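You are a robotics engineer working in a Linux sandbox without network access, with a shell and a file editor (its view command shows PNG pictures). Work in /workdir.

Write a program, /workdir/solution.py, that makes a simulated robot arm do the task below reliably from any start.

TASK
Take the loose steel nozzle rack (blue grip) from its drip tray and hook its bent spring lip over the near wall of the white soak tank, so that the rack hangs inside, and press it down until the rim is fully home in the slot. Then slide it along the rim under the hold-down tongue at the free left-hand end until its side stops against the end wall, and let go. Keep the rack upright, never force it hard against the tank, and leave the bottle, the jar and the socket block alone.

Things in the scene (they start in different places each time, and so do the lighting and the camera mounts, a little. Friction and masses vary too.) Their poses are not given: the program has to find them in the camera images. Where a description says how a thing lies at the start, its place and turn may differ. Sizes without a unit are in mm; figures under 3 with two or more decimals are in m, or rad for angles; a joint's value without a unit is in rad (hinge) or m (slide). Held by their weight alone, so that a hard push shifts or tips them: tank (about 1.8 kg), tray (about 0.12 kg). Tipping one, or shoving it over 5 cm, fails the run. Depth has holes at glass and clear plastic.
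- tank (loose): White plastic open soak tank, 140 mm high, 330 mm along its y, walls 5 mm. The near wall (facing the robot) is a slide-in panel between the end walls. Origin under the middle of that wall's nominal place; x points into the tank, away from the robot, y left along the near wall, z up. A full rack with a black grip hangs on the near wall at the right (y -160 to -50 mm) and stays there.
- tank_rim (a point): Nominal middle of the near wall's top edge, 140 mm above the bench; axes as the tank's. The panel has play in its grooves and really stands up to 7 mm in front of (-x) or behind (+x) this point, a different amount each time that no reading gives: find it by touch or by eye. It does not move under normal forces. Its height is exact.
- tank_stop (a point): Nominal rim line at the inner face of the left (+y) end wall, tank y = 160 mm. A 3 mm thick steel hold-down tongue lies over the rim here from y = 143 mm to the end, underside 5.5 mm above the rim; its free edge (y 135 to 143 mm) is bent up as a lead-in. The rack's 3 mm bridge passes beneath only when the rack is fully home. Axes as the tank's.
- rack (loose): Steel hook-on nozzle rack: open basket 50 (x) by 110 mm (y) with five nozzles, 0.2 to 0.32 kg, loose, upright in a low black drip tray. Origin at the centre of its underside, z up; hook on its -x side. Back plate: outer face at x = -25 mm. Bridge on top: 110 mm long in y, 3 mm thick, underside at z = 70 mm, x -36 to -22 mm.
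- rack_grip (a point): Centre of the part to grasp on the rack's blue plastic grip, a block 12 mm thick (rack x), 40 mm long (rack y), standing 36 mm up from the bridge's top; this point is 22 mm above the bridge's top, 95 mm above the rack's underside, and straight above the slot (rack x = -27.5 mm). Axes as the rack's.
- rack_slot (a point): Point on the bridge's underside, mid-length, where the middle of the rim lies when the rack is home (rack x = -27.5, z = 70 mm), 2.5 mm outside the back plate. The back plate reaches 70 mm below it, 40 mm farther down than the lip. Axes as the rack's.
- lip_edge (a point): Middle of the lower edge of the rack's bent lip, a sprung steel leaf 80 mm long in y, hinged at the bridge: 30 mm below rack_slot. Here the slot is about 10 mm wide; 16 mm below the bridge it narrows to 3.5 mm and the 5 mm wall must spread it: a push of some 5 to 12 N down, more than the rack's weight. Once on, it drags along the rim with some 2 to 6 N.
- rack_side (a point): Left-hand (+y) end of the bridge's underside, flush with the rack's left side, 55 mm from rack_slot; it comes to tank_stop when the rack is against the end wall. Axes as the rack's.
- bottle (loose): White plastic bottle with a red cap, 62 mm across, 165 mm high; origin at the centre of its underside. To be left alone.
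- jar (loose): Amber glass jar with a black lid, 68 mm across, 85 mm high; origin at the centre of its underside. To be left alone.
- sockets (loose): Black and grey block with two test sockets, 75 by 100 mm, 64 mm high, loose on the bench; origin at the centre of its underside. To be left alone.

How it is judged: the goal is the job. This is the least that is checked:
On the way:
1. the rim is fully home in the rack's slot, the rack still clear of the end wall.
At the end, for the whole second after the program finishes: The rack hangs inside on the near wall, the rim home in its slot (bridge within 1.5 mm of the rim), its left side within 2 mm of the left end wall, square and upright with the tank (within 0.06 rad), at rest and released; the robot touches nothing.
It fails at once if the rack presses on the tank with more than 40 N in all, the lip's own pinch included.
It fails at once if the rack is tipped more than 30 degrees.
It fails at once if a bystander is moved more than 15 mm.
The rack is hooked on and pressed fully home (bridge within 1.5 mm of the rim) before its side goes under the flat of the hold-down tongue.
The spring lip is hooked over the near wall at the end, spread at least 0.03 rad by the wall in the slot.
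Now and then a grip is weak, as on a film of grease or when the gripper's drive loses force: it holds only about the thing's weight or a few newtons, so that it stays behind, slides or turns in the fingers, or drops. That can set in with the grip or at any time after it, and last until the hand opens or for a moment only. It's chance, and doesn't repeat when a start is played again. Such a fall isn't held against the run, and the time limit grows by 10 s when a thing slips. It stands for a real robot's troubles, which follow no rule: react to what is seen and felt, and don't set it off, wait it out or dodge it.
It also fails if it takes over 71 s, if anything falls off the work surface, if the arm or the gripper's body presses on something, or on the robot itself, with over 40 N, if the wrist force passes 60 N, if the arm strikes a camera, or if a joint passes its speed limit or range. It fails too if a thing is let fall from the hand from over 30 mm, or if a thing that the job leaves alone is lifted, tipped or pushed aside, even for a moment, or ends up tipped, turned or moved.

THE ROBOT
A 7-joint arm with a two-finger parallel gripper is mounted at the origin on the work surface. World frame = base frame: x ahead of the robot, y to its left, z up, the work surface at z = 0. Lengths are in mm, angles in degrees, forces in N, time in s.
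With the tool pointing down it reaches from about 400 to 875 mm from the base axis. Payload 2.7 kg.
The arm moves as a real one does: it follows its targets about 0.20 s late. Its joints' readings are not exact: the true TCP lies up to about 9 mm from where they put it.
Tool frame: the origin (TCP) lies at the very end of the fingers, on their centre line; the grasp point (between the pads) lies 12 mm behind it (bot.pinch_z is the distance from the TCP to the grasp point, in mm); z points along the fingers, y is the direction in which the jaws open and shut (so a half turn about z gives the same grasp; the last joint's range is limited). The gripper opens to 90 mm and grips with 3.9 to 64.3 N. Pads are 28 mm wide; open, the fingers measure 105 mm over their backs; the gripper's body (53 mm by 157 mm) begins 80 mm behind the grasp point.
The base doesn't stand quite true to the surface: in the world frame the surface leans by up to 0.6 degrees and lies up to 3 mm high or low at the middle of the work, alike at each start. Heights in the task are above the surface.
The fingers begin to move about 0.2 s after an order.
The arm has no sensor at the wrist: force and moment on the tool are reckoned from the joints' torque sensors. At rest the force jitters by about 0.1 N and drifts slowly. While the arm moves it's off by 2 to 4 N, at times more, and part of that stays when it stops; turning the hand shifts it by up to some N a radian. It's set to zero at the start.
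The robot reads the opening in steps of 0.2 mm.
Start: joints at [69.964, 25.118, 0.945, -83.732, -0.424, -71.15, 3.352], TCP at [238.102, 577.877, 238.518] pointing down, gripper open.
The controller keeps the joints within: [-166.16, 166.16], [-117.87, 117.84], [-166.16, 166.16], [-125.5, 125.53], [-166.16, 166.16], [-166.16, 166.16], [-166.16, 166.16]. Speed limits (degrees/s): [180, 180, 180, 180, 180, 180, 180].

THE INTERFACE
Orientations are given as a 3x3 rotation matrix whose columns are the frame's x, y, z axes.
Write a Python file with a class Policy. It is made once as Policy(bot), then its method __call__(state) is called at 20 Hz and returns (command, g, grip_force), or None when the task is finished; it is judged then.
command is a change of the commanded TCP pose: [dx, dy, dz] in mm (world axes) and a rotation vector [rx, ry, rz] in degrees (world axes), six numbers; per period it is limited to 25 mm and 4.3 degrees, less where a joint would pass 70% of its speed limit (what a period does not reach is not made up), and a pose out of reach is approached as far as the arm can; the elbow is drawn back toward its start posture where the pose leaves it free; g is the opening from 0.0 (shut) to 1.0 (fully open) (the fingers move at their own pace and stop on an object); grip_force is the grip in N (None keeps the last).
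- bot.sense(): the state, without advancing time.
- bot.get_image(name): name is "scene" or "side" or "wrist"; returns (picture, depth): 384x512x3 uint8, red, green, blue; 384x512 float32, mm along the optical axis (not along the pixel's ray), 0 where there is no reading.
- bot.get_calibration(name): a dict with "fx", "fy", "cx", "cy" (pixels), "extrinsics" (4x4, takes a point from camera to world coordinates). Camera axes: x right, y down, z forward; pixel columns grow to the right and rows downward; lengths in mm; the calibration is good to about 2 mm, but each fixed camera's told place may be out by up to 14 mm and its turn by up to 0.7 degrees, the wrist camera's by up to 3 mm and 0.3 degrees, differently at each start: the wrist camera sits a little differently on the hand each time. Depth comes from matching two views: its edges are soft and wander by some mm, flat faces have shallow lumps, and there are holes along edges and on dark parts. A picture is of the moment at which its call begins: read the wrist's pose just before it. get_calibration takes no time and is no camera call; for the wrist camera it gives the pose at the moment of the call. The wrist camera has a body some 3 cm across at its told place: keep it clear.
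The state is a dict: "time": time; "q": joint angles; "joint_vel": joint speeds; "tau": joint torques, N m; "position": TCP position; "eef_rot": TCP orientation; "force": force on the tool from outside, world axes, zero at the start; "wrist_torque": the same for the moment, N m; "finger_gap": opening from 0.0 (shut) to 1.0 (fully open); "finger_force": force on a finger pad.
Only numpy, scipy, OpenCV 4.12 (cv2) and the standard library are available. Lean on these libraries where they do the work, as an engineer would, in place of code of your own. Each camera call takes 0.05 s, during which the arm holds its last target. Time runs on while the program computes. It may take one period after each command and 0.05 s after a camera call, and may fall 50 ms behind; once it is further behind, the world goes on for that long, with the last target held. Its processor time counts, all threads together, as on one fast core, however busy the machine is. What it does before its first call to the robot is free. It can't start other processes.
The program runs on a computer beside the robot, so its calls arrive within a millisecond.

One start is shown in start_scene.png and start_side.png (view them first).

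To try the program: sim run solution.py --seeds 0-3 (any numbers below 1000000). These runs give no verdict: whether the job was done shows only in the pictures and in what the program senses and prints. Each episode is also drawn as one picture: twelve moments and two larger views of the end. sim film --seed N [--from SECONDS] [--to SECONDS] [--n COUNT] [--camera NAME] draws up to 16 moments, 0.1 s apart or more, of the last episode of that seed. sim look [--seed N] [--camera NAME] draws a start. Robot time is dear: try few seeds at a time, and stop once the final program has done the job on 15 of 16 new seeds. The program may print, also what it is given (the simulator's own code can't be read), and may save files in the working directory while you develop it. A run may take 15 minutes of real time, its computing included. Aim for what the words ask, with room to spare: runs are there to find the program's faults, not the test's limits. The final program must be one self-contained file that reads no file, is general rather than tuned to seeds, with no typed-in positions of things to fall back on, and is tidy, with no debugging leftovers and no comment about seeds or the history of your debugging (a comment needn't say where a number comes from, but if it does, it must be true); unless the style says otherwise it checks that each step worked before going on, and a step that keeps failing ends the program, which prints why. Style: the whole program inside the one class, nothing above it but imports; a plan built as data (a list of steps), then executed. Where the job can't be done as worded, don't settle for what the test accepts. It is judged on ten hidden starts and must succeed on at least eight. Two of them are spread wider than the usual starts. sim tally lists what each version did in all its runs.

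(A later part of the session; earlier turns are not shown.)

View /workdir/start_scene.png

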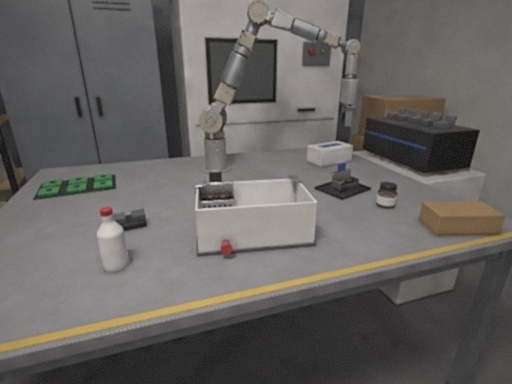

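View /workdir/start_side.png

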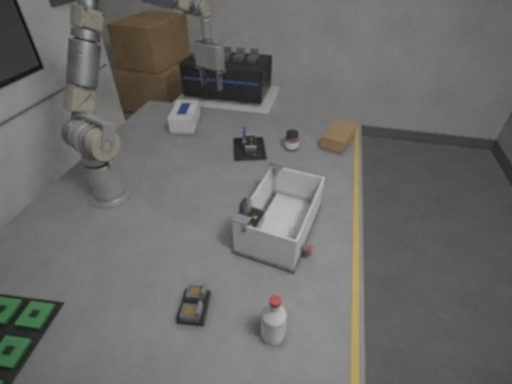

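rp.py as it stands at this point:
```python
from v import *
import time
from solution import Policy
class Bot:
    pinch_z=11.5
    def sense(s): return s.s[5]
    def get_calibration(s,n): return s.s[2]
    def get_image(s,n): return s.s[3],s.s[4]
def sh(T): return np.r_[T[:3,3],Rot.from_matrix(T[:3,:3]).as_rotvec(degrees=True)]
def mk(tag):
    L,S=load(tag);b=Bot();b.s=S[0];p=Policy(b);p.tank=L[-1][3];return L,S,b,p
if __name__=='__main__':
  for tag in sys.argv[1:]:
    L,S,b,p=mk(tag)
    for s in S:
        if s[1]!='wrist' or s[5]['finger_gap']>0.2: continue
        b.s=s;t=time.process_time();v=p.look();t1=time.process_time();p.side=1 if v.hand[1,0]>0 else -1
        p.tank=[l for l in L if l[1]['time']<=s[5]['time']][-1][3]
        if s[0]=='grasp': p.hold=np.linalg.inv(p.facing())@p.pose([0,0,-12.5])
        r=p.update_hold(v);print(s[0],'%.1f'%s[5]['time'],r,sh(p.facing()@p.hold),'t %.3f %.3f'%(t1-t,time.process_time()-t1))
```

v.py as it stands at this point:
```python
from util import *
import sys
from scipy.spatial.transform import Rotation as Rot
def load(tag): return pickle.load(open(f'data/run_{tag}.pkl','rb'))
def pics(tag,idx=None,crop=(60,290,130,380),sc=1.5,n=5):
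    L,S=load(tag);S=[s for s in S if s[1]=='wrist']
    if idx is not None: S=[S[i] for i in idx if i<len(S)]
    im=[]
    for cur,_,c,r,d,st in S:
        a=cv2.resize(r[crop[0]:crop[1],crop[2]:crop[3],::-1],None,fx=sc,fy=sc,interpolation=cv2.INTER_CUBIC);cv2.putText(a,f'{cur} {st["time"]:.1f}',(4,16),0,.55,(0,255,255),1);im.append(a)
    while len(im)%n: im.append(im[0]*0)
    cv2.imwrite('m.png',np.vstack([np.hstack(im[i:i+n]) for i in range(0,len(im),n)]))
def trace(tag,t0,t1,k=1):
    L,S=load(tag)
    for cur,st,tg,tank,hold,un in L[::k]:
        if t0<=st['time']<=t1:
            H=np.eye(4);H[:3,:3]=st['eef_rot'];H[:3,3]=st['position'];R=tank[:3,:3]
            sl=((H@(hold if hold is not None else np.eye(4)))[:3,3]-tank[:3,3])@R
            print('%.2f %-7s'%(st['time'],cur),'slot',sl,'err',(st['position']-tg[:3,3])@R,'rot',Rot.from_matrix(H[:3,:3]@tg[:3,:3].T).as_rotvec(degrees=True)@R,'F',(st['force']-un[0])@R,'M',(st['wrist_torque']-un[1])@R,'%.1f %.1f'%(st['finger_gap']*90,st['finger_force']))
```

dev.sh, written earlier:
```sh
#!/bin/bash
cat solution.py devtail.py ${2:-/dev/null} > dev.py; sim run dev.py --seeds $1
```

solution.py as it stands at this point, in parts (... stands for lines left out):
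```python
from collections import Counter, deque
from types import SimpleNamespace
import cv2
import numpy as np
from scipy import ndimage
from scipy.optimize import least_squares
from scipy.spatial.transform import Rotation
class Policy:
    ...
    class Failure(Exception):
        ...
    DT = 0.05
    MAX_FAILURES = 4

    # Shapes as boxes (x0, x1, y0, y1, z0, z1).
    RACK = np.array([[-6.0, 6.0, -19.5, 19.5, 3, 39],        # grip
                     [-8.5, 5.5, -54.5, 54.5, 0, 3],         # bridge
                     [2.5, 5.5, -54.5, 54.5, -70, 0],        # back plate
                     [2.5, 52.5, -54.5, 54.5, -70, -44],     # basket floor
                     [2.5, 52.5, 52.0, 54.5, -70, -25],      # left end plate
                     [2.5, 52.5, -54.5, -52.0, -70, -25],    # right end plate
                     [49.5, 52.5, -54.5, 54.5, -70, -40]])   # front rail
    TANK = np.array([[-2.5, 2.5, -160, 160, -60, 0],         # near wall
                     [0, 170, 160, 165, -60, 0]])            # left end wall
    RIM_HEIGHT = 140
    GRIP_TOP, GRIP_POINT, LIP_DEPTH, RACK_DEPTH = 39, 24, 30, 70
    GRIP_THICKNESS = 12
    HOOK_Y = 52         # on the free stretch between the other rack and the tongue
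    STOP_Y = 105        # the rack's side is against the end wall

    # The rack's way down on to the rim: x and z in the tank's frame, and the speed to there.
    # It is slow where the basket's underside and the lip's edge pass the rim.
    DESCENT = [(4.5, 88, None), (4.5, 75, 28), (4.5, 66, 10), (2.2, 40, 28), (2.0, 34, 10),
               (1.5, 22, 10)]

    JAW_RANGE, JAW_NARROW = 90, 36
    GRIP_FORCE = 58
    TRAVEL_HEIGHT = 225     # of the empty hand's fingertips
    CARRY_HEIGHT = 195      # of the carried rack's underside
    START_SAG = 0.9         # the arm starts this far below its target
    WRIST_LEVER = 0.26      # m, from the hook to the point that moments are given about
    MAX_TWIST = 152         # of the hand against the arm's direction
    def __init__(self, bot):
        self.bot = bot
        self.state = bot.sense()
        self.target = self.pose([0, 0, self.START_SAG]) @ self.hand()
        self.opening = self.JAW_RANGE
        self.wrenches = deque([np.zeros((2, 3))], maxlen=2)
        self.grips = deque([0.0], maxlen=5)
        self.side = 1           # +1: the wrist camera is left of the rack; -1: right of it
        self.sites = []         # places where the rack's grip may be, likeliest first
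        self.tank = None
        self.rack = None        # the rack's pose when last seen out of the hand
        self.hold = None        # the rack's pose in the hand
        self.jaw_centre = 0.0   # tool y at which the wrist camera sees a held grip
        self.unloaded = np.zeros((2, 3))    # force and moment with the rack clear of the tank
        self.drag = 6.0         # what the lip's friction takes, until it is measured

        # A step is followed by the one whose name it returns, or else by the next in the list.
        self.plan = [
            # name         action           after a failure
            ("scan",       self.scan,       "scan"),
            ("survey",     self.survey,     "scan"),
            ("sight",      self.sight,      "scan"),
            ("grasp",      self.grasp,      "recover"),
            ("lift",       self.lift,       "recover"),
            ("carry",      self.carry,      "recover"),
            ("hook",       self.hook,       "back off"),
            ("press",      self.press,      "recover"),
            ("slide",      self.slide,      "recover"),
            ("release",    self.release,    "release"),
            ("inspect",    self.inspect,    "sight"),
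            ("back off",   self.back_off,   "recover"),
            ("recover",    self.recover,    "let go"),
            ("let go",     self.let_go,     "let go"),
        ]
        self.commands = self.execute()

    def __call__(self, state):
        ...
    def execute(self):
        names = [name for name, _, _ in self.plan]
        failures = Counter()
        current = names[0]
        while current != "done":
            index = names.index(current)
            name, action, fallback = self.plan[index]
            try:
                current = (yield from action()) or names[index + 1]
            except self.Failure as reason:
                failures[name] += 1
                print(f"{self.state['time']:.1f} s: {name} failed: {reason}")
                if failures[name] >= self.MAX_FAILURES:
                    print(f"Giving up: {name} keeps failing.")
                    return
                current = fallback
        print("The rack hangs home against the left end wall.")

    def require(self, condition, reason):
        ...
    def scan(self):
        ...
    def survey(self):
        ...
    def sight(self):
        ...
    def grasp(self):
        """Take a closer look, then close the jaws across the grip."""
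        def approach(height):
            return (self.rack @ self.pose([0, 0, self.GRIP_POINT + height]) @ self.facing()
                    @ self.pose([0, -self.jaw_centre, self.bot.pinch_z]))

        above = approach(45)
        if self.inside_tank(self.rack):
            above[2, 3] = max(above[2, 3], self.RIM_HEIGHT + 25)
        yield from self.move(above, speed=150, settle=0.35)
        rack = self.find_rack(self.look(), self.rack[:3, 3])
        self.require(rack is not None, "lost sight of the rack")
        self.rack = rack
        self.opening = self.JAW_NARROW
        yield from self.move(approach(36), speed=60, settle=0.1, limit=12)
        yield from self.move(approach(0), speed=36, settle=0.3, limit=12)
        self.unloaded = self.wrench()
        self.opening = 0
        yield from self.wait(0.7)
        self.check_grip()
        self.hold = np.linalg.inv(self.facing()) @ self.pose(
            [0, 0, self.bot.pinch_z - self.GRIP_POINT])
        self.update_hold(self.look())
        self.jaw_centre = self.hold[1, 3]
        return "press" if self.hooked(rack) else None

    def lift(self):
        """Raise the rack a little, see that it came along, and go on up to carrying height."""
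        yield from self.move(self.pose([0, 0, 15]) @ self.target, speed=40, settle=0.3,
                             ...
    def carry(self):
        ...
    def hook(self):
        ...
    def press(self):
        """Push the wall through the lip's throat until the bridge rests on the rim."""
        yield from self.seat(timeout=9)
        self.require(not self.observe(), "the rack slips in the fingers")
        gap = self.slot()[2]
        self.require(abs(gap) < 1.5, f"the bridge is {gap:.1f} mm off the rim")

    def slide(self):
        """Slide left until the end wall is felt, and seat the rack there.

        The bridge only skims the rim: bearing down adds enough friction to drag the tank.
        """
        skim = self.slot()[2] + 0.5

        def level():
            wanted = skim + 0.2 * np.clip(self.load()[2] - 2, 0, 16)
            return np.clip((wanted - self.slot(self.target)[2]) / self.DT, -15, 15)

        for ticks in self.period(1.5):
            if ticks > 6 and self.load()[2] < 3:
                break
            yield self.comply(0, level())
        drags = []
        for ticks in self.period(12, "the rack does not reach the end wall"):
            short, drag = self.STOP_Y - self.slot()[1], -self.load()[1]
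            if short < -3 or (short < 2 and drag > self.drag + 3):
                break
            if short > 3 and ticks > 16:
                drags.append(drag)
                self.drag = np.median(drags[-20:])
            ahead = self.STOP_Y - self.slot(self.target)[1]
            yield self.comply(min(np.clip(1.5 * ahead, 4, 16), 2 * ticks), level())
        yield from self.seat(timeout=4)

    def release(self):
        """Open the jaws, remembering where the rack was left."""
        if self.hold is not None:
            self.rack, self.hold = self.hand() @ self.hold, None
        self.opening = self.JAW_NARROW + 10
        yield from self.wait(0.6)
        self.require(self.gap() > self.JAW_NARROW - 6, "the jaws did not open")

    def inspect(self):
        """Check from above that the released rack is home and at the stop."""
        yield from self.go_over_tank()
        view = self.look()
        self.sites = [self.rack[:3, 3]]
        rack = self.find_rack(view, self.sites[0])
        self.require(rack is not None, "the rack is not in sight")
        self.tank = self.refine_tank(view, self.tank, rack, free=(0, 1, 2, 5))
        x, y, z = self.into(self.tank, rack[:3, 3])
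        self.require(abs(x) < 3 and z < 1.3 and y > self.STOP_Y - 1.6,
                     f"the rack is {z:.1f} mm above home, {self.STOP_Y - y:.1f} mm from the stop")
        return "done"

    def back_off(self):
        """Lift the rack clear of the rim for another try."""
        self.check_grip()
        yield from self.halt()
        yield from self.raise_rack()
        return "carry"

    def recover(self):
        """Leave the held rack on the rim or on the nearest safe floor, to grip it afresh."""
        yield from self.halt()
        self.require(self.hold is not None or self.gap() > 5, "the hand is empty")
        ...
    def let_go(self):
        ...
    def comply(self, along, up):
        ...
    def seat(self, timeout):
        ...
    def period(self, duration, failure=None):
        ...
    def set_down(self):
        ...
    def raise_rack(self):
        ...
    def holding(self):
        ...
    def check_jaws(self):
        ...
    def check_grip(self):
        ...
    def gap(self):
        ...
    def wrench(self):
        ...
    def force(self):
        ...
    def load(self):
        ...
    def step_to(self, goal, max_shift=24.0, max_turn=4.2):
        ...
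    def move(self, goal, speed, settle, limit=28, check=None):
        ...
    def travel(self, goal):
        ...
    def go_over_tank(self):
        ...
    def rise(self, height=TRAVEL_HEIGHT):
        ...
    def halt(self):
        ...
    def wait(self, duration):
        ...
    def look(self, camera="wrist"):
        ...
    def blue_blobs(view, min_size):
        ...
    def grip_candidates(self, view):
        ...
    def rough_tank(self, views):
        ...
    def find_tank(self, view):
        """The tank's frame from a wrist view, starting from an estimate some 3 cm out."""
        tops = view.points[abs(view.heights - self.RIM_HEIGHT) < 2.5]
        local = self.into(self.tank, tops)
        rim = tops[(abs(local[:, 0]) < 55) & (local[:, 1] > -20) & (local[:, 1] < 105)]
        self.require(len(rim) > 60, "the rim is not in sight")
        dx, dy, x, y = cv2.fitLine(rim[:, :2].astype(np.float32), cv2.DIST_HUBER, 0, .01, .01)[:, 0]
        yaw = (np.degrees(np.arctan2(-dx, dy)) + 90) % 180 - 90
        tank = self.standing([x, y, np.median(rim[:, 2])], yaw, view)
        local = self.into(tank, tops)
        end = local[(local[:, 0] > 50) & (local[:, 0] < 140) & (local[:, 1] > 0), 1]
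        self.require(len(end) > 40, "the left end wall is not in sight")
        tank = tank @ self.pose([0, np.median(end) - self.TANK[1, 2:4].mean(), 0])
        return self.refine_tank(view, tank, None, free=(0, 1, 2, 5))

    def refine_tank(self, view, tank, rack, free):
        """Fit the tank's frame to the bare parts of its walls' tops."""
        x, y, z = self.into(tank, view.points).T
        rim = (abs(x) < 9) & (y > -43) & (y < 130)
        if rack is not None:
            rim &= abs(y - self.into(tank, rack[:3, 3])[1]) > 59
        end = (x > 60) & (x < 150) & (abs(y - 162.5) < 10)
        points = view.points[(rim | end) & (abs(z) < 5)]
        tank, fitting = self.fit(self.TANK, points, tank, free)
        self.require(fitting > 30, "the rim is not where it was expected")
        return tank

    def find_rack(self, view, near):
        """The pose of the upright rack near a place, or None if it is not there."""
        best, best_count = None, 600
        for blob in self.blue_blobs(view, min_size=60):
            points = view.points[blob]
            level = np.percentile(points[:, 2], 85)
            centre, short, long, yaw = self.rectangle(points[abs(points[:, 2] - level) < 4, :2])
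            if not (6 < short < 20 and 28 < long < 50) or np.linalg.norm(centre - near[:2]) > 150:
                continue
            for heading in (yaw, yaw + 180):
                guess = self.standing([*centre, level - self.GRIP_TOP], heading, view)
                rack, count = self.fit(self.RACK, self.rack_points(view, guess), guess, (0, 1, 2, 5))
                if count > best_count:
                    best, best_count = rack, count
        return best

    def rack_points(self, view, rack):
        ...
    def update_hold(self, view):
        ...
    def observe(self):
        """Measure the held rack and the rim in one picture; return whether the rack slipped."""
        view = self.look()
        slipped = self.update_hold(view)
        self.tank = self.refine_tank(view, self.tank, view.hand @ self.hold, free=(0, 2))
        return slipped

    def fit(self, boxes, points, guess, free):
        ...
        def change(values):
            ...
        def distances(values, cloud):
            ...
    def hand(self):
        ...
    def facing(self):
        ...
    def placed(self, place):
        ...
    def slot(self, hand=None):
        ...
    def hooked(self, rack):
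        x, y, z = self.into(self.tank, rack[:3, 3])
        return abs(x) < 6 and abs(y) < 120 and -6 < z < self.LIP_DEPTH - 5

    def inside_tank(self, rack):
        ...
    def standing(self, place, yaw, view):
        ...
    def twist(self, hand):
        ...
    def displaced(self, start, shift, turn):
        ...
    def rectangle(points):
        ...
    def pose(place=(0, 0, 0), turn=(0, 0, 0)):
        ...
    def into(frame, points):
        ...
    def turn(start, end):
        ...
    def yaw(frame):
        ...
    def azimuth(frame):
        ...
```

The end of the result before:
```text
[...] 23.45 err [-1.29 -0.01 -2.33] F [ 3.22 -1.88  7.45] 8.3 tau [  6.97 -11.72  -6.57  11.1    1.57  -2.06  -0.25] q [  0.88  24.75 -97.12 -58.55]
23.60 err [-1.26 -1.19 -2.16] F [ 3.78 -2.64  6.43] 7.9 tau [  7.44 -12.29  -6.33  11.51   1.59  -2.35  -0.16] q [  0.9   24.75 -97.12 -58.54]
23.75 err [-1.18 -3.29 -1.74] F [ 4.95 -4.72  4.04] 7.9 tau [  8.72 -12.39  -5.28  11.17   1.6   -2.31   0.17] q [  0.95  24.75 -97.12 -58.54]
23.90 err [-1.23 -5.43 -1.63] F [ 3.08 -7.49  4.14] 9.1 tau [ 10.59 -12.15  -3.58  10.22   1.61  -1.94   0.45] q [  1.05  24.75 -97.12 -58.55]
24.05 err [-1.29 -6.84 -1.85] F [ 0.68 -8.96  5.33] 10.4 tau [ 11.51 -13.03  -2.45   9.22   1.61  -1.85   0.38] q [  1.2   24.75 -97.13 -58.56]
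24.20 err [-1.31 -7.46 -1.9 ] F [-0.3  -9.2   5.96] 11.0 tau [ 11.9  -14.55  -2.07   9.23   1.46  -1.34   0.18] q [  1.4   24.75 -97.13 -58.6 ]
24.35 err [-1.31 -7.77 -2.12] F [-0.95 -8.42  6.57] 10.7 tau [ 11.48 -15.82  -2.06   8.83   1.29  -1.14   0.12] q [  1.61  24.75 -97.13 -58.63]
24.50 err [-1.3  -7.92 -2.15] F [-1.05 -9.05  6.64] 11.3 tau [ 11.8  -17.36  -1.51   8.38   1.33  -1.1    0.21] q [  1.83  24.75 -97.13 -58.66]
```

```bash
cd /workdir; python3 - <<'E'
exec(open('ed.py').read())
cut('    def refine_tank','    def find_rack','''    def refine_tank(self, view, tank, rack=None, turn=True):
        """Centre the tank's frame on the bare parts of its walls' tops."""
        local = self.into(tank, view.points)
        local = local[abs(local[:, 2]) < 6]
        x, y, _ = local.T
        bare = (abs(x) < 9) & (y > -43) & (y < 130)
        if rack is not None:
            bare &= abs(y - self.into(tank, rack[:3, 3])[1]) > 59
        rim = self.top_face(local[bare])
        end = self.top_face(local[(x > 50) & (x < 150) & (abs(y - self.END_WALL_Y) < 15)])
        self.require(len(rim) > 15, "the rim is not where it was expected")
        # Unknowns: the shifts in x and y and the turn in radians, each held lightly to zero.
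        design = np.vstack([np.c_[np.ones(len(rim)), np.zeros(len(rim)), -rim[:, 1]],
                            np.c_[np.zeros(len(end)), np.ones(len(end)), end[:, 0]],
                            np.diag([0.1, 1, 10 if turn else 1e5])])
        offsets = np.r_[rim[:, 0], end[:, 1] - self.END_WALL_Y, 0, 0, 0]
        dx, dy, angle = np.linalg.lstsq(design, offsets, rcond=None)[0]
        return tank @ self.pose([dx, dy, rim[:, 2].mean()], [0, 0, np.degrees(angle)])

    @staticmethod
    def top_face(points):
        """Those of the points that lie on their highest level face."""
        if len(points) < 15:
            return points[:0]
        heights = points[:, 2]
        level = np.median(heights[heights > np.percentile(heights, 90) - 2])
        return points[abs(heights - level) < 1.5]

''')
cut('    TANK = np.array','    RIM_HEIGHT','''    END_WALL_Y = 162.5      # the middle of the left end wall
''')
rep('self.TANK[1, 2:4].mean()','self.END_WALL_Y')
rep('self.refine_tank(view, tank, None, free=(0, 1, 2, 5))','self.refine_tank(view, tank)')
rep(', view.hand @ self.hold, free=(0, 2))',', view.hand @ self.hold, turn=False)')
rep(', rack, free=(0, 1, 2, 5))',', rack)')
save()
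E
cat > t5.py <<'E'
from rp import *
for tag in sys.argv[1:]:
    L,S,b,p=mk(tag)
    for s in S:
        if s[0] not in('survey','inspect','carry','press'): continue
        b.s=s;v=p.look();p.side=1 if v.hand[1,0]>0 else -1
        l=[l for l in L if l[1]['time']<=s[5]['time']+.2][-1];p.tank=l[3]
        if s[0]=='survey': print(s[0],sh(p.find_tank(v)),'was',sh(l[3]))
        elif s[0]=='inspect':
            r=p.find_rack(v,(p.tank@[0,100,0,1])[:3]);t=p.refine_tank(v,p.tank,r);t=p.refine_tank(v,t,r)
            q=p.into(t,v.points);c=p.into(t,r[:3,3]);g=p.top_face(q[(abs(q[:,0])<12)&(abs(q[:,1]-c[1])<27)&(abs(q[:,2]-c[2]-39)<6)])
            br=p.top_face(q[(abs(q[:,0]+1.5)<10)&(abs(q[:,1]-c[1]+40)<12)&(abs(q[:,2]-c[2]-3)<2.5)])
            tg=q[(abs(q[:,0])<12)&(abs(q[:,1]-140)<15)&(q[:,2]>7)&(q[:,2]<18)]
            print(s[0],sh(t),'fit',c,'grip mean',g.mean(0),'mid',np.percentile(g,[3,97],axis=0).mean(0),'ext',np.diff(np.percentile(g,[1,99],axis=0),axis=0)[0,:2],'bridge',br.mean(0),'tongue',np.percentile(tg[:,1],3).round(1))
        else: print(s[0],sh(p.refine_tank(v,p.tank,v.hand@l[4],False)),'was',sh(l[3]))
E
python3 t5.py 495_26 576_-80
```

```text
survey [498.63  12.19 139.92   0.33   0.45 -11.73] was [499.56  11.88 139.91   0.33   0.45 -11.26]
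carry [500.78  11.46 139.74   0.33   0.45 -11.26] was [500.3   11.73 139.91   0.33   0.45 -11.26]
press [500.15  10.99 139.75   0.33   0.45 -11.26] was [499.76  11.84 139.85   0.33   0.45 -11.26]
inspect [499.76  18.95 139.88   0.33   0.46 -12.9 ] fit [  0.06 102.01   0.88] grip mean [ -0.38 102.42  38.91] mid [ -0.41 101.81  38.91] ext [10.08 36.24] bridge [-1.82 62.34  3.21] tongue 136.1
Traceback (most recent call last):
  File "/workdir/t5.py", line 15, in <module>
    else: print(s[0],sh(p.refine_tank(v,p.tank,v.hand@l[4],False)),'was',sh(l[3]))
                        ~~~~~~~~~~~~~^^^^^^^^^^^^^^^^^^^^^^^^^^^^
  File "/workdir/solution.py", line 551, in refine_tank
    self.require(len(rim) > 15, "the rim is not where it was expected")
    ~~~~~~~~~~~~^^^^^^^^^^^^^^^^^^^^^^^^^^^^^^^^^^^^^^^^^^^^^^^^^^^^^^^
  File "/workdir/solution.py", line 119, in require
    raise self.Failure(reason)
solution.Policy.Failure: the rim is not where it was expected
```

```bash
cd /workdir; python3 - <<'E'
exec(open('ed.py').read())
rep('''len(rim) > 15, "the rim is not where it was expected")''','''len(rim) + len(end) > 15, "the tank is not where it was expected")''')
rep('''        return tank @ self.pose([dx, dy, rim[:, 2].mean()], ''','''        dz = (rim if len(rim) else end)[:, 2].mean()
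        return tank @ self.pose([dx, dy, dz], ''')
save()
E
wc -l solution.py; python3 t5.py 495_26 576_-80
```

```text
719 solution.py
survey [498.63  12.19 139.92   0.33   0.45 -11.73] was [499.56  11.88 139.91   0.33   0.45 -11.26]
carry [500.78  11.46 139.74   0.33   0.45 -11.26] was [500.3   11.73 139.91   0.33   0.45 -11.26]
press [500.15  10.99 139.75   0.33   0.45 -11.26] was [499.76  11.84 139.85   0.33   0.45 -11.26]
inspect [499.76  18.95 139.88   0.33   0.46 -12.9 ] fit [  0.06 102.01   0.88] grip mean [ -0.38 102.42  38.91] mid [ -0.41 101.81  38.91] ext [10.08 36.24] bridge [-1.82 62.34  3.21] tongue 136.1
press [499.29  19.61 139.47   0.33   0.46 -12.84] was [499.29  19.6  139.55   0.33   0.46 -12.84]
inspect [499.33  24.5  139.95   0.32   0.46 -13.45] fit [  0.29 103.8    0.88] grip mean [ -0.21 104.52  38.87] mid [ -0.14 103.97  38.85] ext [ 9.97 36.89] bridge [-1.79 63.59  3.11] tongue 136.1
press [500.85  25.   139.45   0.32   0.46 -13.53] was [500.85  25.01 139.55   0.32   0.46 -13.53]
inspect [499.12  29.96 139.95   0.32   0.46 -14.01] fit [  0.38 104.19   0.89] grip mean [ -0.06 104.62  38.9 ] mid [ -0.15 104.07  38.92] ext [ 9.43 36.84] bridge [-1.75 63.98  3.19] tongue 135.8
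survey [574.85 -84.38 139.34   0.43   0.44   2.46] was [575.95 -83.27 139.48   0.43   0.44   2.37]
carry [574.96 -83.31 139.33   0.43   0.44   2.37] was [575.82 -83.28 139.52   0.43   0.44   2.37]
press [575.   -83.31 139.73   0.43   0.44   2.37] was [575.41 -83.3  139.87   0.43   0.44   2.37]
inspect [574.13 -79.59 139.42   0.43   0.45   1.85] fit [ -0.32 105.94   0.89] grip mean [ -0.23 104.29  39.  ] mid [ -0.14 104.86  39.03] ext [ 9.36 36.81] bridge [-1.41 66.36  3.35] tongue 136.0
```

```bash
cd /workdir; python3 - <<'E'
exec(open('ed.py').read())
rep('-70, -44],     # basket','-70, -43],     # basket')
cut('    def slide(self)','    def release','''    def slide(self):
        """Slide left until the end wall is felt, and seat the rack there.

        The bridge only skims the rim: bearing down adds enough friction to drag the tank.
        """
        skim = self.slot()[2] + 0.6

        def level():
            # Joint friction keeps a push locked in until the target backs off by some mm.
            relief = 1.2 * np.clip(self.load()[2] - 3.5, 0, 5.5)
            return np.clip((skim + relief - self.slot(self.target)[2]) / self.DT, -60, 14)

        calm = 0
        for _ in self.period(2):
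            calm = calm + 1 if self.load()[2] < 3.5 else 0
            if calm > 6:
                break
            yield self.comply(0, level())
        drags = []
        for ticks in self.period(12, "the rack does not reach the end wall"):
            short, drag = self.STOP_Y - self.slot()[1], -self.load()[1]
            if short < -2.5 or (short < 1 and drag > self.drag + 2.5):
                break
            if short > 3 and ticks > 16:
                drags.append(drag)
                self.drag = np.median(drags[-20:])
            yield self.comply(min(np.clip(1.2 * short, 5, 16), 1.5 * ticks), level())
        yield from self.seat(timeout=4)

''')
cut('        self.check_grip()\n        across','    def seat','''        self.check_grip()
        load = self.load()
        self.require(np.linalg.norm(load[:3]) < 24, "the rack is pushing too hard")
        sideways, _, _, turn = self.GIVE * (load - self.last_load + 0.7 * load * self.DT)
        self.last_load = load
        axes = self.tank[:3, :3]
        return self.step_to(self.displaced(
            self.target, axes @ [sideways, along * self.DT, up * self.DT], axes @ [0, 0, turn]))

''')
rep('''    JAW_RANGE, JAW''','''    GIVE = np.array([0.22, 0, 0, 0.5])    # mm per N across the wall, degrees per N m of twist

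    JAW_RANGE, JAW''')
rep('''        self.drag = 6.0 ''','''        self.last_load = np.zeros(4)
        self.drag = 6.0 ''')
rep('''        yield from self.seat(timeout=9)
''','''        self.last_load = np.zeros(4)
        yield from self.seat(timeout=9)
''')
cut('        x, y, z = self.into(self.tank, rack[:3, 3])\n        self.require(abs(x) < 3','        return "done"','''        local = self.into(self.tank, view.points)
        x, y, z = (local - self.into(self.tank, rack[:3, 3])).T
        grip = self.top_face(local[(abs(x) < 10) & (abs(y) < 27) & (abs(z - self.GRIP_TOP) < 6)])
        bridge = self.top_face(local[(abs(x) < 10) & (abs(y + 40) < 12) & (abs(z - 3) < 6)])
        self.require(len(grip) and len(bridge), "the rack's grip or bridge is hidden")
        across, along, top = np.percentile(grip, [3, 97], axis=0).mean(axis=0)
        gap, short = max(top - self.GRIP_TOP, bridge[:, 2].mean() - 3), self.STOP_Y - along
        self.require(abs(across) < 2.5 and gap < 1.2 and short < 1.7,
                     f"the rack is {gap:.1f} mm above home and {short:.1f} mm from the stop")
        print(f"The rack hangs {gap:.1f} mm above the rim and {short:.1f} mm from the end wall.")
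''')
rep('''        print("The rack hangs home against the left end wall.")
''','')
rep('(2.0, 34, 10),\n               (1.5, 22, 10)]','(2.0, 34, 10),\n               (1.5, 26, 10), (0.3, 22, 10)]')
save()
E
./dev.sh 2-3;python3 -c "
from v import *
trace('495_26',16.5,28,4);print();trace('576_-80',19,30,4)" | cut -c1-150
```

```text
seed 2: ran (31.61 s, 0.21 s of it while the program computed)
  peaks (forces smoothed over 0.04 s; joint_speed as a share of its limit): {'wrist_N': 12.25, 'joint_speed': 0.31}
  printed:
      [0.1] scan tank [495.72  26.48 140.     0.     0.   -11.75] side 1 sites [[530.0, 410.0, 97.0], [71.0, 624.0, 95.0]]
      tag 495_26
      [2.8] survey tank [498.63  12.18 139.91   0.33   0.45 -11.72] side 1 sites [[530.0, 410.0, 97.0], [71.0, 624.0, 95.0]]
      [4.8] sight rack [525.8  410.11  74.08   0.25   0.51  -6.  ]
      [8.4] grasp hold [  1.27  -0.32 -12.47   0.    -0.    -0.  ] slot [-51.97 394.87 -68.47] load [-0.2  -0.08 -2.4  -0.03] gap 11.9 ff 58
      [10.2] lift hold [  1.27  -0.28 -12.43  -0.19  -0.    -0.  ] slot [-53.54 396.19 105.65] load [-1.18  0.06 -3.95 -0.07] gap 11.9 ff 58
      [12.8] carry hold [  1.32  -0.33 -12.42  -0.03  -0.    -0.  ] slot [ 4.15 51.6  88.55] load [-0.53  0.27 -2.58 -0.16] gap 11.9 ff 58
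      [17.1] hook hold [  1.32  -0.33 -12.42  -0.03  -0.    -0.  ] slot [ 0.88 52.44 23.46] load [-0.38  0.21 -1.03 -0.08] gap 11.9 ff 58
      [20.6] press hold [  1.2   -0.29 -12.37  -0.09  -0.    -0.  ] slot [-0.33 53.13  0.17] load [-2.82  0.05  9.27  0.  ] gap 11.9 ff 58
      [28.1] slide hold [  1.2   -0.29 -12.37  -0.09  -0.    -0.  ] slot [ -0.46 108.83  -0.  ] load [ 0.35 -4.66  8.35 -0.41] gap 11.9 ff 58
      [28.7] release
    The rack hangs 0.1 mm above the rim and -0.6 mm from the end wall.
      [30.2] inspect rel [  0.06 106.11   0.14   0.02   0.02  -0.37] tank [499.28  15.14 139.9    0.33   0.45 -12.18]
seed 3: ran (49.72 s, 0.27 s of it while the program computed)
  peaks (forces smoothed over 0.04 s; joint_speed as a share of its limit): {'wrist_N': 14.13, 'joint_speed': 0.24}
  printed:
      [0.1] scan tank [576.48 -80.47 140.     0.     0.     1.44] side -1 sites [[401.0, -445.0, 91.0], [72.0, 617.0, 80.0]]
      tag 576_-80
      [3.5] survey tank [574.86 -84.39 139.34   0.43   0.44   2.46] side -1 sites [[401.0, -445.0, 91.0], [72.0, 617.0, 80.0]]
      [6.1] sight rack [ 395.12 -441.95   72.8     0.52    0.29   -6.  ]
      [9.7] grasp hold [ -0.43  -0.94 -10.41  -0.01   0.     0.  ] slot [-195.21 -350.62  -65.17] load [ 0.27 -0.02  3.61 -0.01] gap 11.9 ff 31
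      [11.5] lift hold [ -0.35  -0.93 -10.18  -0.13   0.     0.  ] slot [-195.79 -349.99  109.53] load [-0.26  0.12 -3.32 -0.03] gap 11.9 ff 30
      [14.5] carry hold [ -0.36  -1.1  -10.23  -0.33   0.     0.  ] slot [ 4.68 52.01 88.58] load [-0.16 -0.31 -2.21  0.  ] gap 11.9 ff 30
      [18.8] hook hold [ -0.36  -1.1  -10.23  -0.33   0.     0.  ] slot [ 0.97 52.34 23.47] load [ 0.08  0.1  -0.91  0.01] gap 11.9 ff 30
      [23.3] press hold [ -0.36  -1.1  -10.23  -0.33   0.     0.  ] slot [ 0.3  52.3  -4.09] load [ 0.27  0.1   4.28 -0.01] gap 11.9 ff 30
    23.3 s: press failed: the hand went down without meeting the rim
      [24.4] recover
      [27.6] grasp hold [ -0.2   -0.18 -12.18  -0.55  -0.     0.  ] slot [ 0.74 52.17  3.85] load [-0.74  0.42 -0.08  0.35] gap 11.9 ff 58
      [29.2] press hold [ -0.74  -0.16 -12.04  -0.44  -0.    -0.  ] slot [ 0.71 52.89  0.13] load [-2.46 -0.32  6.36  0.16] gap 11.9 ff 58
      [36.0] slide hold [ -0.74  -0.16 -12.04  -0.44  -0.    -0.  ] slot [  1.17 108.86   0.13] load [-2.44 -5.34  8.7  -0.13] gap 11.9 ff 58
      [36.6] release
      [38.0] inspect rel [  0.26 102.24   0.15   0.06   0.05   0.34] tank [574.81 -81.41 139.3    0.43   0.45   1.91]
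    38.0 s: inspect failed: the rack is 0.2 mm above home and 3.1 mm from the stop
      [38.9] sight rack [572.08  20.96 139.9    1.21  -1.72   0.98]
      [42.1] grasp hold [ -0.44  -1.1  -12.04  -0.61   0.     0.  ] slot [  0.61 101.8    0.24] load [-2.13  0.2   4.72  0.09] gap 11.9 ff 58
      [42.6] press hold [ -0.49  -1.02 -11.98  -0.67   0.     0.  ] slot [  1.04 101.87   0.11] load [-2.56  1.91  9.28  0.08] gap 11.9 ff 58
      [46.3] slide hold [ -0.49  -1.02 -11.98  -0.67   0.     0.  ] slot [  1.52 108.92   0.08] load [-5.6  -1.12  9.   -0.36] gap 11.9 ff 58
      [46.9] release
    The rack hangs 0.1 mm above the rim and 0.4 mm from the end wall.
      [48.3] inspect rel [ -0.12 105.45   0.16   0.03   0.05   0.13] tank [574.37 -77.34 139.31   0.43   0.45   1.13]
seed 2 drawn, picture: /workdir/pics/film_18_2.png
seed 3 drawn, picture: /workdir/pics/film_18_3.png
2 run
16.51 hook    slot [ 1.83 52.37 28.39] err [0.33 0.35 2.37] rot [ 0.09 -0.01  0.  ] F [ 0.91  0.13 -0.02] M [-0.01  0.04  0.03] 11.9 58.0
16.71 hook    slot [ 1.67 52.38 26.54] err [0.6  0.36 1.98] rot [ 0.09 -0.   -0.  ] F [ 0.12 -0.37 -0.4 ] M [ 0.02  0.05 -0.03] 11.9 58.0
16.91 hook    slot [ 1.31 52.43 24.88] err [0.81 0.41 2.24] rot [ 0.1  -0.01 -0.  ] F [ 0.06 -1.31 -0.18] M [ 0.06  0.05 -0.11] 11.9 58.0
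17.11 press   slot [ 0.73 52.44 23.02] err [0.51 0.41 1.92] rot [0.1  0.   0.04] F [ 0.1  -1.13 -1.02] M [ 0.04  0.09 -0.08] 11.9 58.0
17.31 press   slot [ 0.42 52.44 21.39] err [0.26 0.42 2.09] rot [ 0.1  -0.    0.02] F [-0.23 -1.2  -1.37] M [ 0.06  0.16 -0.09] 11.9 58.0
17.51 press   slot [-0.2  52.38 19.6 ] err [0.05 0.36 2.1 ] rot [0.08 0.07 0.  ] F [-1.44 -1.28 -0.65] M [ 0.1   0.62 -0.09] 11.9 58.0
17.71 press   slot [-0.32 52.47 18.17] err [0.24 0.45 2.47] rot [ 0.1   0.03 -0.  ] F [-2.49 -1.66  3.03] M [ 0.04  0.84 -0.  ] 11.9 58.0
17.91 press   slot [-0.37 52.58 16.63] err [0.44 0.55 2.59] rot [ 0.11 -0.01 -0.01] F [-3.57 -1.53  4.63] M [0.01 0.98 0.05] 11.9 58.0
18.11 press   slot [-0.41 52.55 14.15] err [0.06 0.53 1.9 ] rot [ 0.11 -0.02 -0.02] F [-1.62 -1.18  2.17] M [0.07 0.51 0.07] 11.9 58.0
18.31 press   slot [-0.4  52.48 12.44] err [0.15 0.46 2.  ] rot [ 0.1   0.   -0.08] F [-1.76 -0.35  2.81] M [0.03 0.53 0.14] 11.9 58.0
18.51 press   slot [-0.4  52.41 10.72] err [0.16 0.39 2.08] rot [ 0.1  0.  -0.1] F [-2.   -0.28  2.86] M [0.01 0.47 0.15] 11.9 58.0
18.71 press   slot [-0.38 52.37  8.98] err [0.28 0.35 2.13] rot [ 0.1  -0.01 -0.01] F [-1.93 -0.53  2.77] M [0.03 0.52 0.04] 11.9 58.0
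18.91 press   slot [-0.4  52.31  7.2 ] err [0.3  0.29 2.16] rot [ 0.09 -0.01 -0.03] F [-1.89  0.14  2.61] M [-0.01  0.51  0.08] 11.9 58.0
19.11 press   slot [-0.41 52.3   5.43] err [0.33 0.28 2.19] rot [ 0.09 -0.02 -0.  ] F [-2.32  0.14  2.6 ] M [0.01 0.48 0.04] 11.9 58.0
19.31 press   slot [-0.41 52.32  3.75] err [0.36 0.3  1.21] rot [ 0.08 -0.03 -0.01] F [-1.81  0.44  2.7 ] M [0.   0.44 0.07] 11.9 58.0
19.51 press   slot [-0.42 52.29  2.79] err [0.4  0.27 0.94] rot [ 0.08 -0.03 -0.  ] F [-1.3   0.39  2.35] M [-0.    0.45  0.07] 11.9 58.0
19.71 press   slot [-0.42 52.3   2.09] err [0.38 0.28 0.94] rot [ 0.08 -0.04  0.01] F [-1.47 -0.03  2.58] M [-0.01  0.37  0.02] 11.9 58.0
19.91 press   slot [-0.43 52.3   1.37] err [0.41 0.28 0.92] rot [ 0.08 -0.03  0.01] F [-1.08  0.17  2.22] M [-0.    0.36  0.03] 11.9 58.0
20.11 press   slot [-0.43 52.3   0.67] err [0.42 0.28 0.92] rot [ 0.08 -0.04  0.01] F [-1.05  0.04  1.95] M [0.01 0.31 0.02] 11.9 58.0
20.31 press   slot [-0.43 52.3  -0.02] err [0.43 0.28 0.93] rot [ 0.08 -0.04  0.02] F [-0.89 -0.    1.96] M [ 0.03  0.27 -0.  ] 11.9 58.0
20.51 press   slot [-0.43 52.3  -0.08] err [0.69 0.28 1.57] rot [ 0.08 -0.05  0.02] F [-2.58 -0.22  8.25] M [0.01 0.67 0.01] 11.9 58.0
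20.76 slide   slot [-0.33 53.15  0.17] err [ 1.15  0.3  -1.24] rot [ 0.09 -0.05  0.03] F [-3.77 -0.45 10.8 ] M [-0.03  0.95 -0.  ] 11.9 58.0
20.96 slide   slot [-0.32 53.14  0.17] err [ 1.27  0.29 -4.04] rot [ 0.09 -0.05  0.03] F [-3.69 -0.49 10.83] M [-0.03  0.94  0.  ] 11.9 58.0
21.16 slide   slot [-0.38 53.14  0.18] err [ 0.73  0.29 -6.13] rot [ 0.08 -0.04  0.03] F [0.04 0.6  7.51] M [ 0.19  0.11 -0.02] 11.9 58.0
21.36 slide   slot [-0.43 53.12  0.19] err [-0.17  0.26 -1.99] rot [ 0.07 -0.03  0.03] F [4.16 1.76 4.12] M [ 0.48 -0.85  0.  ] 11.9 58.0
21.56 slide   slot [-0.43 53.12  0.2 ] err [-0.57  0.27 -0.57] rot [ 0.08 -0.02  0.03] F [4.83 2.01 3.48] M [ 0.54 -0.97 -0.01] 11.9 58.0
21.76 slide   slot [-0.43 53.14  0.17] err [-0.34  0.28 -3.4 ] rot [ 0.09 -0.01  0.03] F [3.29 1.44 6.79] M [ 0.39 -0.61 -0.01] 11.9 58.0
21.96 slide   slot [-0.42 53.11  0.23] err [-0.41  0.26 -0.54] rot [0.08 0.01 0.03] F [ 4.2   0.71 -2.36] M [ 0.33 -0.78 -0.01] 11.9 58.0
22.16 slide   slot [-0.72 52.98  0.24] err [-0.74  0.13 -0.53] rot [0.07 0.06 0.  ] F [ 3.43  0.85 -2.36] M [ 0.45 -0.61  0.04] 11.9 58.0
22.36 slide   slot [-0.7  52.95  0.26] err [-0.49 -0.35 -0.51] rot [ 0.07  0.07 -0.02] F [ 2.02  0.88 -4.05] M [ 0.44 -0.28  0.06] 11.9 58.0
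22.56 slide   slot [-0.69 52.96  0.37] err [-0.42 -1.99 -0.39] rot [ 0.06  0.08 -0.02] F [ 1.75 -0.11 -6.04] M [ 0.27 -0.21  0.05] 11.9 58.0
22.76 slide   slot [-0.7  53.23  0.71] err [-0.36 -4.54 -0.06] rot [ 0.05  0.12 -0.19] F [ 0.57 -4.25 -4.25] M [-0.61 -0.02  0.19] 11.9 58.0
22.96 slide   slot [-0.36 54.9   1.24] err [ 0.34 -6.07  0.47] rot [ 0.08  0.07 -0.28] F [-1.38 -4.06 -3.17] M [-0.69  0.39  0.  ] 11.9 58.0
23.16 slide   slot [-0.37 59.25  1.71] err [ 0.38 -4.94  0.94] rot [ 0.11 -0.01 -0.07] F [-1.19 -5.38 -0.37] M [-0.72  0.29 -0.23] 11.9 58.0
23.36 slide   slot [-0.41 63.3   1.17] err [ 0.26 -4.07  0.4 ] rot [ 0.07 -0.01 -0.  ] F [-1.31 -4.65 -0.57] M [-0.77  0.17 -0.24] 11.9 58.0
23.56 slide   slot [-0.44 67.02  0.8 ] err [ 0.17 -3.56  0.03] rot [ 0.09 -0.01  0.04] F [-1.34 -5.64 -0.08] M [-0.75  0.14 -0.27] 11.9 58.0
23.76 slide   slot [-0.45 70.63  0.64] err [ 0.29 -3.15 -0.13] rot [ 0.12 -0.02  0.03] F [-2.51 -5.74 -0.42] M [-0.7   0.25 -0.28] 11.9 58.0
23.96 slide   slot [-0.48 73.52  0.73] err [ 0.17 -3.46 -0.04] rot [ 0.09 -0.02  0.01] F [-1.36 -5.42  0.36] M [-0.74  0.14 -0.2 ] 11.9 58.0
24.16 slide   slot [-0.5  76.78  0.76] err [ 0.21 -3.4  -0.01] rot [ 0.1  -0.01 -0.01] F [-0.76 -4.96  0.36] M [-0.76  0.19 -0.16] 11.9 58.0
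24.36 slide   slot [-0.52 79.95  0.78] err [ 0.24 -3.42  0.01] rot [ 0.1  -0.01  0.03] F [-0.2  -5.6   0.19] M [-0.74  0.22 -0.22] 11.9 58.0
24.56 slide   slot [-0.56 83.15  0.78] err [ 0.24 -3.43  0.01] rot [ 0.1  -0.01  0.01] F [ 0.37 -5.86  0.21] M [-0.74  0.2  -0.2 ] 11.9 58.0
24.76 slide   slot [-0.57 86.35  0.78] err [ 0.23 -3.43  0.01] rot [ 0.1  -0.01  0.03] F [-0.23 -6.13 -0.06] M [-0.72  0.19 -0.19] 11.9 58.0
24.96 slide   slot [-0.6  89.56  0.78] err [ 0.2  -3.42  0.01] rot [ 0.09 -0.01  0.03] F [ 0.75 -6.79  0.21] M [-0.71  0.18 -0.2 ] 11.9 58.0
25.16 slide   slot [-0.62 92.77  0.77] err [ 0.28 -3.32 -0.  ] rot [ 0.1  -0.01 -0.01] F [ 0.79 -6.15 -1.  ] M [-0.72  0.27 -0.14] 11.9 58.0
25.36 slide   slot [-0.65 95.86  0.78] err [ 0.33 -2.7   0.01] rot [ 0.1  -0.01  0.  ] F [ 0.58 -6.2  -2.26] M [-0.73  0.3  -0.15] 11.9 58.0
25.56 slide   slot [-0.67 98.39  0.8 ] err [ 0.19 -1.97  0.03] rot [ 0.1  -0.02  0.02] F [ 0.33 -6.4  -1.  ] M [-0.76  0.14 -0.16] 11.9 58.0
25.76 slide   slot [ -0.68 100.33   0.79] err [ 0.24 -1.31  0.02] rot [ 0.1  -0.01  0.02] F [ 0.42 -6.52 -1.31] M [-0.75  0.19 -0.15] 11.9 58.0
25.96 slide   slot [ -0.67 101.74   0.79] err [ 0.23 -0.92  0.02] rot [ 0.1  -0.01  0.  ] F [ 0.99 -6.49 -0.94] M [-0.76  0.12 -0.12] 11.9 58.0
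26.16 slide   slot [ -0.69 102.79   0.78] err [ 0.22 -0.86  0.01] rot [ 0.09 -0.01  0.01] F [ 1.38 -6.8  -1.  ] M [-0.76  0.12 -0.14] 11.9 58.0
26.36 slide   slot [ -0.7  103.81   0.77] err [ 0.24 -0.85  0.  ] rot [ 0.09 -0.01  0.03] F [ 1.   -6.89 -1.43] M [-0.76  0.14 -0.16] 11.9 58.0
26.56 slide   slot [ -0.72 104.82   0.78] err [ 0.23 -0.83  0.01] rot [ 0.09 -0.01  0.03] F [ 0.98 -7.75 -1.89] M [-0.73  0.16 -0.15] 11.9 58.0
26.76 slide   slot [ -0.71 105.8    0.79] err [ 0.23 -0.86  0.02] rot [ 0.09 -0.01  0.04] F [ 0.89 -8.61 -1.73] M [-0.69  0.11 -0.2 ] 11.9 58.0
26.96 slide   slot [ -0.67 106.79   0.8 ] err [ 0.19 -0.86  0.03] rot [ 0.09 -0.02  0.02] F [ 0.97 -8.42 -1.7 ] M [-0.72 -0.03 -0.21] 11.9 58.0
27.16 slide   slot [ -0.49 107.68   0.78] err [ 0.38 -0.73  0.18] rot [ 0.09 -0.03  0.05] F [ 0.94 -9.07 -1.38] M [-0.87  0.03 -0.38] 11.9 58.0
27.36 slide   slot [ -0.47 108.49   0.77] err [0.28 0.09 0.87] rot [ 0.09 -0.03  0.08] F [ 0.76 -9.33 -0.21] M [-0.94 -0.07 -0.48] 11.9 58.0
27.56 slide   slot [ -0.46 108.77   0.73] err [0.4  0.37 1.53] rot [ 0.08 -0.02  0.08] F [  0.42 -10.78   3.39] M [-1.1   0.01 -0.49] 11.9 58.0
27.76 slide   slot [ -0.47 108.85   0.58] err [0.22 0.46 2.09] rot [ 0.07 -0.01  0.06] F [  1.25 -10.6    5.04] M [-1.17 -0.19 -0.42] 11.9 58.0
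27.96 slide   slot [ -0.51 108.86   0.16] err [-0.04  0.47  2.37] rot [0.05 0.02 0.09] F [  2.37 -10.14   5.41] M [-1.07 -0.43 -0.42] 11.9 58.0

19.05 press   slot [ 0.62 52.33 21.4 ] err [0.31 0.34 2.09] rot [-0.1  0.  -0. ] F [ 0.09 -0.08 -0.93] M [ 0.02 -0.01  0.02] 11.9 29.7
19.25 press   slot [ 0.4  52.29 19.76] err [0.27 0.31 2.26] rot [-0.1   0.03  0.02] F [-1.56 -0.11  2.44] M [ 0.08  0.26 -0.1 ] 11.9 29.7
19.45 press   slot [ 0.41 52.13 18.51] err [0.58 0.15 2.77] rot [-0.12 -0.01  0.02] F [-2.62 -0.29  5.29] M [ 0.02  0.51 -0.07] 11.9 29.7
19.65 press   slot [ 0.39 52.11 16.52] err [0.53 0.13 2.47] rot [-0.12 -0.04 -0.01] F [-1.96 -1.07  4.98] M [-0.06  0.37 -0.03] 11.9 29.7
19.85 press   slot [ 0.37 52.24 14.56] err [0.47 0.26 2.17] rot [-0.1  -0.03 -0.  ] F [-1.43 -0.54  5.2 ] M [-0.01  0.28 -0.05] 11.9 29.7
20.05 press   slot [ 0.37 52.34 12.8 ] err [0.43 0.36 2.  ] rot [-0.1  -0.03  0.01] F [-1.46  0.45  5.78] M [-0.    0.23 -0.07] 11.9 29.7
20.25 press   slot [ 0.35 52.36 11.15] err [0.44 0.38 1.96] rot [-0.1  -0.02  0.02] F [-1.99 -0.23  5.48] M [-0.03  0.23 -0.09] 11.9 29.7
20.45 press   slot [ 0.32 52.34  9.63] err [0.47 0.36 2.04] rot [-0.1  -0.02  0.02] F [-2.64  0.5   6.09] M [ 0.08  0.27 -0.09] 11.9 29.9
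20.65 press   slot [ 0.32 52.28  8.43] err [0.58 0.3  2.17] rot [-0.11 -0.04  0.  ] F [-2.47  0.38  6.1 ] M [ 0.06  0.27 -0.07] 11.9 29.7
20.85 press   slot [ 0.31 52.39  6.27] err [0.27 0.41 1.78] rot [-0.1  -0.03  0.02] F [-1.47 -0.16  3.46] M [-0.   -0.01 -0.09] 11.9 29.7
21.05 press   slot [ 0.3  52.43  4.67] err [0.26 0.44 1.71] rot [-0.09  0.    0.01] F [-1.02  0.26  3.44] M [ 0.05 -0.02 -0.07] 11.9 29.7
21.25 press   slot [ 0.29 52.4   3.24] err [0.28 0.42 0.97] rot [-0.09  0.    0.01] F [-1.44 -0.05  3.7 ] M [ 0.02  0.01 -0.07] 11.9 29.7
21.45 press   slot [ 0.29 52.42  2.41] err [0.26 0.43 0.85] rot [-0.09  0.    0.  ] F [-0.99 -0.18  3.9 ] M [ 0.02 -0.01 -0.05] 11.9 29.7
21.65 press   slot [ 0.3  52.39  1.71] err [0.28 0.41 0.85] rot [-0.1  -0.    0.01] F [-1.08 -0.27  3.76] M [ 0.04 -0.   -0.05] 11.9 29.7
21.85 press   slot [ 0.3  52.39  1.  ] err [0.24 0.4  0.83] rot [-0.1   0.   -0.01] F [-0.64  0.15  4.38] M [ 0.05 -0.03 -0.02] 11.9 29.7
22.05 press   slot [ 0.29 52.35  0.29] err [0.23 0.37 0.82] rot [-0.1   0.01  0.  ] F [-0.59  0.17  4.12] M [ 0.05 -0.03 -0.03] 11.9 29.7
22.25 press   slot [ 0.31 52.33 -0.41] err [0.24 0.35 0.83] rot [-0.1  0.   0. ] F [-0.69  0.06  4.09] M [ 0.02 -0.05 -0.02] 11.9 29.7
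22.45 press   slot [ 0.3  52.28 -1.1 ] err [0.24 0.3  0.83] rot [-0.1   0.    0.01] F [-0.9   0.34  4.43] M [ 0.04 -0.01 -0.05] 11.9 29.7
22.65 press   slot [ 0.3  52.27 -1.81] err [0.26 0.29 0.83] rot [-0.1  0.   0. ] F [-0.86 -0.2   4.43] M [ 0.02  0.   -0.04] 11.9 29.7
22.85 press   slot [ 0.3  52.28 -2.49] err [0.24 0.3  0.84] rot [-0.1   0.   -0.01] F [-0.6   0.33  4.33] M [ 0.01 -0.03 -0.02] 11.9 29.7
23.05 press   slot [ 0.31 52.3  -3.21] err [0.23 0.32 0.82] rot [-0.1   0.   -0.01] F [-0.    0.01  4.47] M [-0.01 -0.06 -0.  ] 11.9 29.7
23.25 press   slot [ 0.3  52.29 -3.92] err [0.2  0.3  0.82] rot [-0.1   0.01 -0.  ] F [0.1  0.56 4.34] M [ 0.03 -0.06 -0.01] 11.9 29.7
23.45 recover slot [ 0.3  52.32 -4.4 ] err [ 0.01  0.02 -0.31] rot [-0.1   0.01 -0.  ] F [ 0.42 -0.21  4.18] M [-0.08 -0.09 -0.  ] 11.9 29.7
23.65 recover slot [ 0.29 52.31 -4.39] err [-0.01  0.01 -0.3 ] rot [-0.12  0.01  0.  ] F [ 1.09 -0.66  3.31] M [-0.17 -0.24 -0.  ] 11.9 29.7
23.98 recover slot [ 0.66 53.4   5.87] err [-0.    0.04 -0.27] rot [-0.12  0.01  0.01] F [ 1.33 -1.15  3.11] M [-0.27 -0.3  -0.01] 11.9 29.7
24.18 recover slot [ 0.59 54.18  5.77] err [-0.08  0.82 -0.37] rot [-0.05  0.02 -0.01] F [-0.76  0.43  2.12] M [ 0.07 -0.01 -0.01] 25.0 0.0
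24.38 recover slot [ 0.6  54.31  5.78] err [-0.07  0.95 -0.36] rot [-0.05  0.02  0.  ] F [-0.88  0.72  2.07] M [ 0.07  0.03 -0.04] 44.6 0.0
24.58 grasp   slot [ 0.33 54.33  5.77] err [ -0.34   1.65 -28.24] rot [0.09 0.06 0.  ] F [-0.01  0.49  2.44] M [ 0.05 -0.09 -0.03] 46.0 0.0
24.78 grasp   slot [-1.3  54.84 23.39] err [ -1.97   2.84 -38.5 ] rot [0.3  0.64 0.  ] F [-1.9  -0.82 -0.76] M [ 0.07  0.04 -0.07] 46.0 0.0
24.98 grasp   slot [ 0.93 53.68 51.71] err [  0.25   1.68 -10.18] rot [ 0.13  0.18 -0.04] F [-1.53  1.59 -0.03] M [ 0.22  0.01 -0.06] 46.0 0.0
25.18 grasp   slot [ 0.56 52.65 59.53] err [ 0.    0.65 -1.64] rot [-0.07  0.27 -0.  ] F [-1.59  1.73  0.76] M [ 0.18  0.04 -0.08] 46.0 0.0
25.43 grasp   slot [ 1.58 52.38 62.  ] err [2.41 0.31 9.01] rot [-0.63  1.93  0.39] F [-1.87  1.33  1.01] M [ 0.17  0.06 -0.09] 46.0 0.0
25.63 grasp   slot [ 0.66 52.62 56.32] err [1.61 0.54 4.3 ] rot [-0.45  0.64  0.29] F [-1.39 -0.21  0.57] M [ 0.06  0.06 -0.05] 36.5 0.0
25.83 grasp   slot [-0.3  53.45 52.77] err [0.43 1.31 6.11] rot [-0.21  0.11  0.18] F [-1.09 -0.23  1.53] M [ 0.02  0.04 -0.05] 36.0 0.0
26.03 grasp   slot [ 0.15 53.68 49.97] err [ 0.49  1.43 12.98] rot [-0.14 -0.24  0.14] F [-1.66  0.09  1.02] M [ 0.06  0.09 -0.07] 36.0 0.0
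26.23 grasp   slot [ 0.48 53.   41.85] err [ 0.39  0.63 15.4 ] rot [-0.12 -0.32  0.05] F [-1.84  0.88  0.93] M [ 0.12  0.1  -0.09] 36.0 0.0
26.43 grasp   slot [ 0.39 52.91 29.27] err [-0.03  0.45 10.77] rot [-0.09 -0.07  0.02] F [-1.07  0.25  1.38] M [ 0.05  0.06 -0.04] 36.0 0.0
26.63 grasp   slot [ 0.41 52.2  20.37] err [-0.1  -0.28  4.05] rot [-0.11  0.02 -0.06] F [-0.76  0.7   0.97] M [ 0.09  0.04 -0.05] 36.0 0.0
26.83 grasp   slot [ 0.56 51.92 16.99] err [ 0.05 -0.56  0.67] rot [-0.13  0.02 -0.07] F [-1.07 -0.03  0.63] M [ 0.07  0.05 -0.04] 36.0 0.0
27.03 grasp   slot [ 0.71 52.17 16.53] err [ 0.2  -0.31  0.22] rot [-0.08 -0.01 -0.1 ] F [-0.05  0.24 -0.1 ] M [ 0.04 -0.   -0.01] 36.0 0.0
27.23 grasp   slot [ 0.69 52.18 16.4 ] err [ 0.18 -0.3   0.08] rot [-0.08 -0.   -0.09] F [-0.04 -0.09 -0.06] M [-0.01  0.   -0.  ] 28.5 0.0
27.43 grasp   slot [ 0.47 52.21 16.08] err [-0.04 -0.27 -0.24] rot [-0.09  0.01 -0.01] F [-0.6   0.56 -0.25] M [0.1  0.22 0.34] 11.9 57.8
27.63 press   slot [ 0.74 52.17  3.85] err [ 0.11 -0.26 -0.1 ] rot [-0.09  0.02 -0.19] F [-0.67  0.59 -0.09] M [0.12 0.19 0.35] 11.9 57.8
27.88 press   slot [ 0.73 52.15  3.85] err [ 0.12 -0.27  0.59] rot [-0.09  0.02 -0.22] F [-0.68  0.59  0.04] M [0.09 0.19 0.37] 11.9 57.8
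28.08 press   slot [ 0.72 52.17  3.85] err [ 0.25 -0.26  1.29] rot [-0.09  0.02 -0.11] F [-1.43  0.68  0.22] M [0.12 0.33 0.29] 11.9 57.8
28.28 press   slot [ 0.73 52.12  2.89] err [ 0.37 -0.3   1.03] rot [-0.1   0.01 -0.09] F [-1.22 -0.1   1.13] M [-0.03  0.35  0.29] 11.9 57.8
28.48 press   slot [ 0.74 52.36  1.98] err [ 0.34 -0.06  0.82] rot [-0.11 -0.   -0.04] F [-0.94 -1.7   0.55] M [-0.44  0.29  0.23] 11.9 57.8
28.68 press   slot [ 0.75 52.61  1.29] err [0.36 0.19 0.83] rot [-0.11 -0.   -0.01] F [-0.57 -1.6   0.81] M [-0.44  0.28  0.2 ] 11.9 57.8
28.88 press   slot [ 0.76 52.85  0.62] err [0.37 0.43 0.86] rot [-0.11 -0.    0.02] F [-0.33 -1.25  0.67] M [-0.34  0.24  0.2 ] 11.9 57.8
29.08 press   slot [ 0.77 52.9   0.4 ] err [0.65 0.48 1.34] rot [-0.12 -0.    0.03] F [-1.8  -1.06  4.67] M [-0.3   0.57  0.17] 11.9 57.8
29.33 slide   slot [ 0.72 52.87  0.1 ] err [ 0.93  0.43 -0.62] rot [-0.12 -0.03  0.01] F [-2.8   0.73 10.34] M [0.12 0.73 0.18] 11.9 57.8
29.53 slide   slot [ 0.71 52.88  0.08] err [ 0.95  0.44 -3.44] rot [-0.13 -0.03  0.01] F [-2.49  0.8   9.96] M [0.1  0.65 0.17] 11.9 57.8
29.73 slide   slot [ 0.68 52.88  0.1 ] err [ 0.83  0.44 -6.22] rot [-0.13 -0.03  0.01] F [-0.76  0.58  8.79] M [0.06 0.29 0.16] 11.9 57.8
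29.93 slide   slot [ 0.61 52.88  0.12] err [-0.21  0.44 -3.56] rot [-0.13 -0.01 -0.01] F [ 3.62 -0.18  5.8 ] M [-0.12 -0.7   0.17] 11.9 57.8
```

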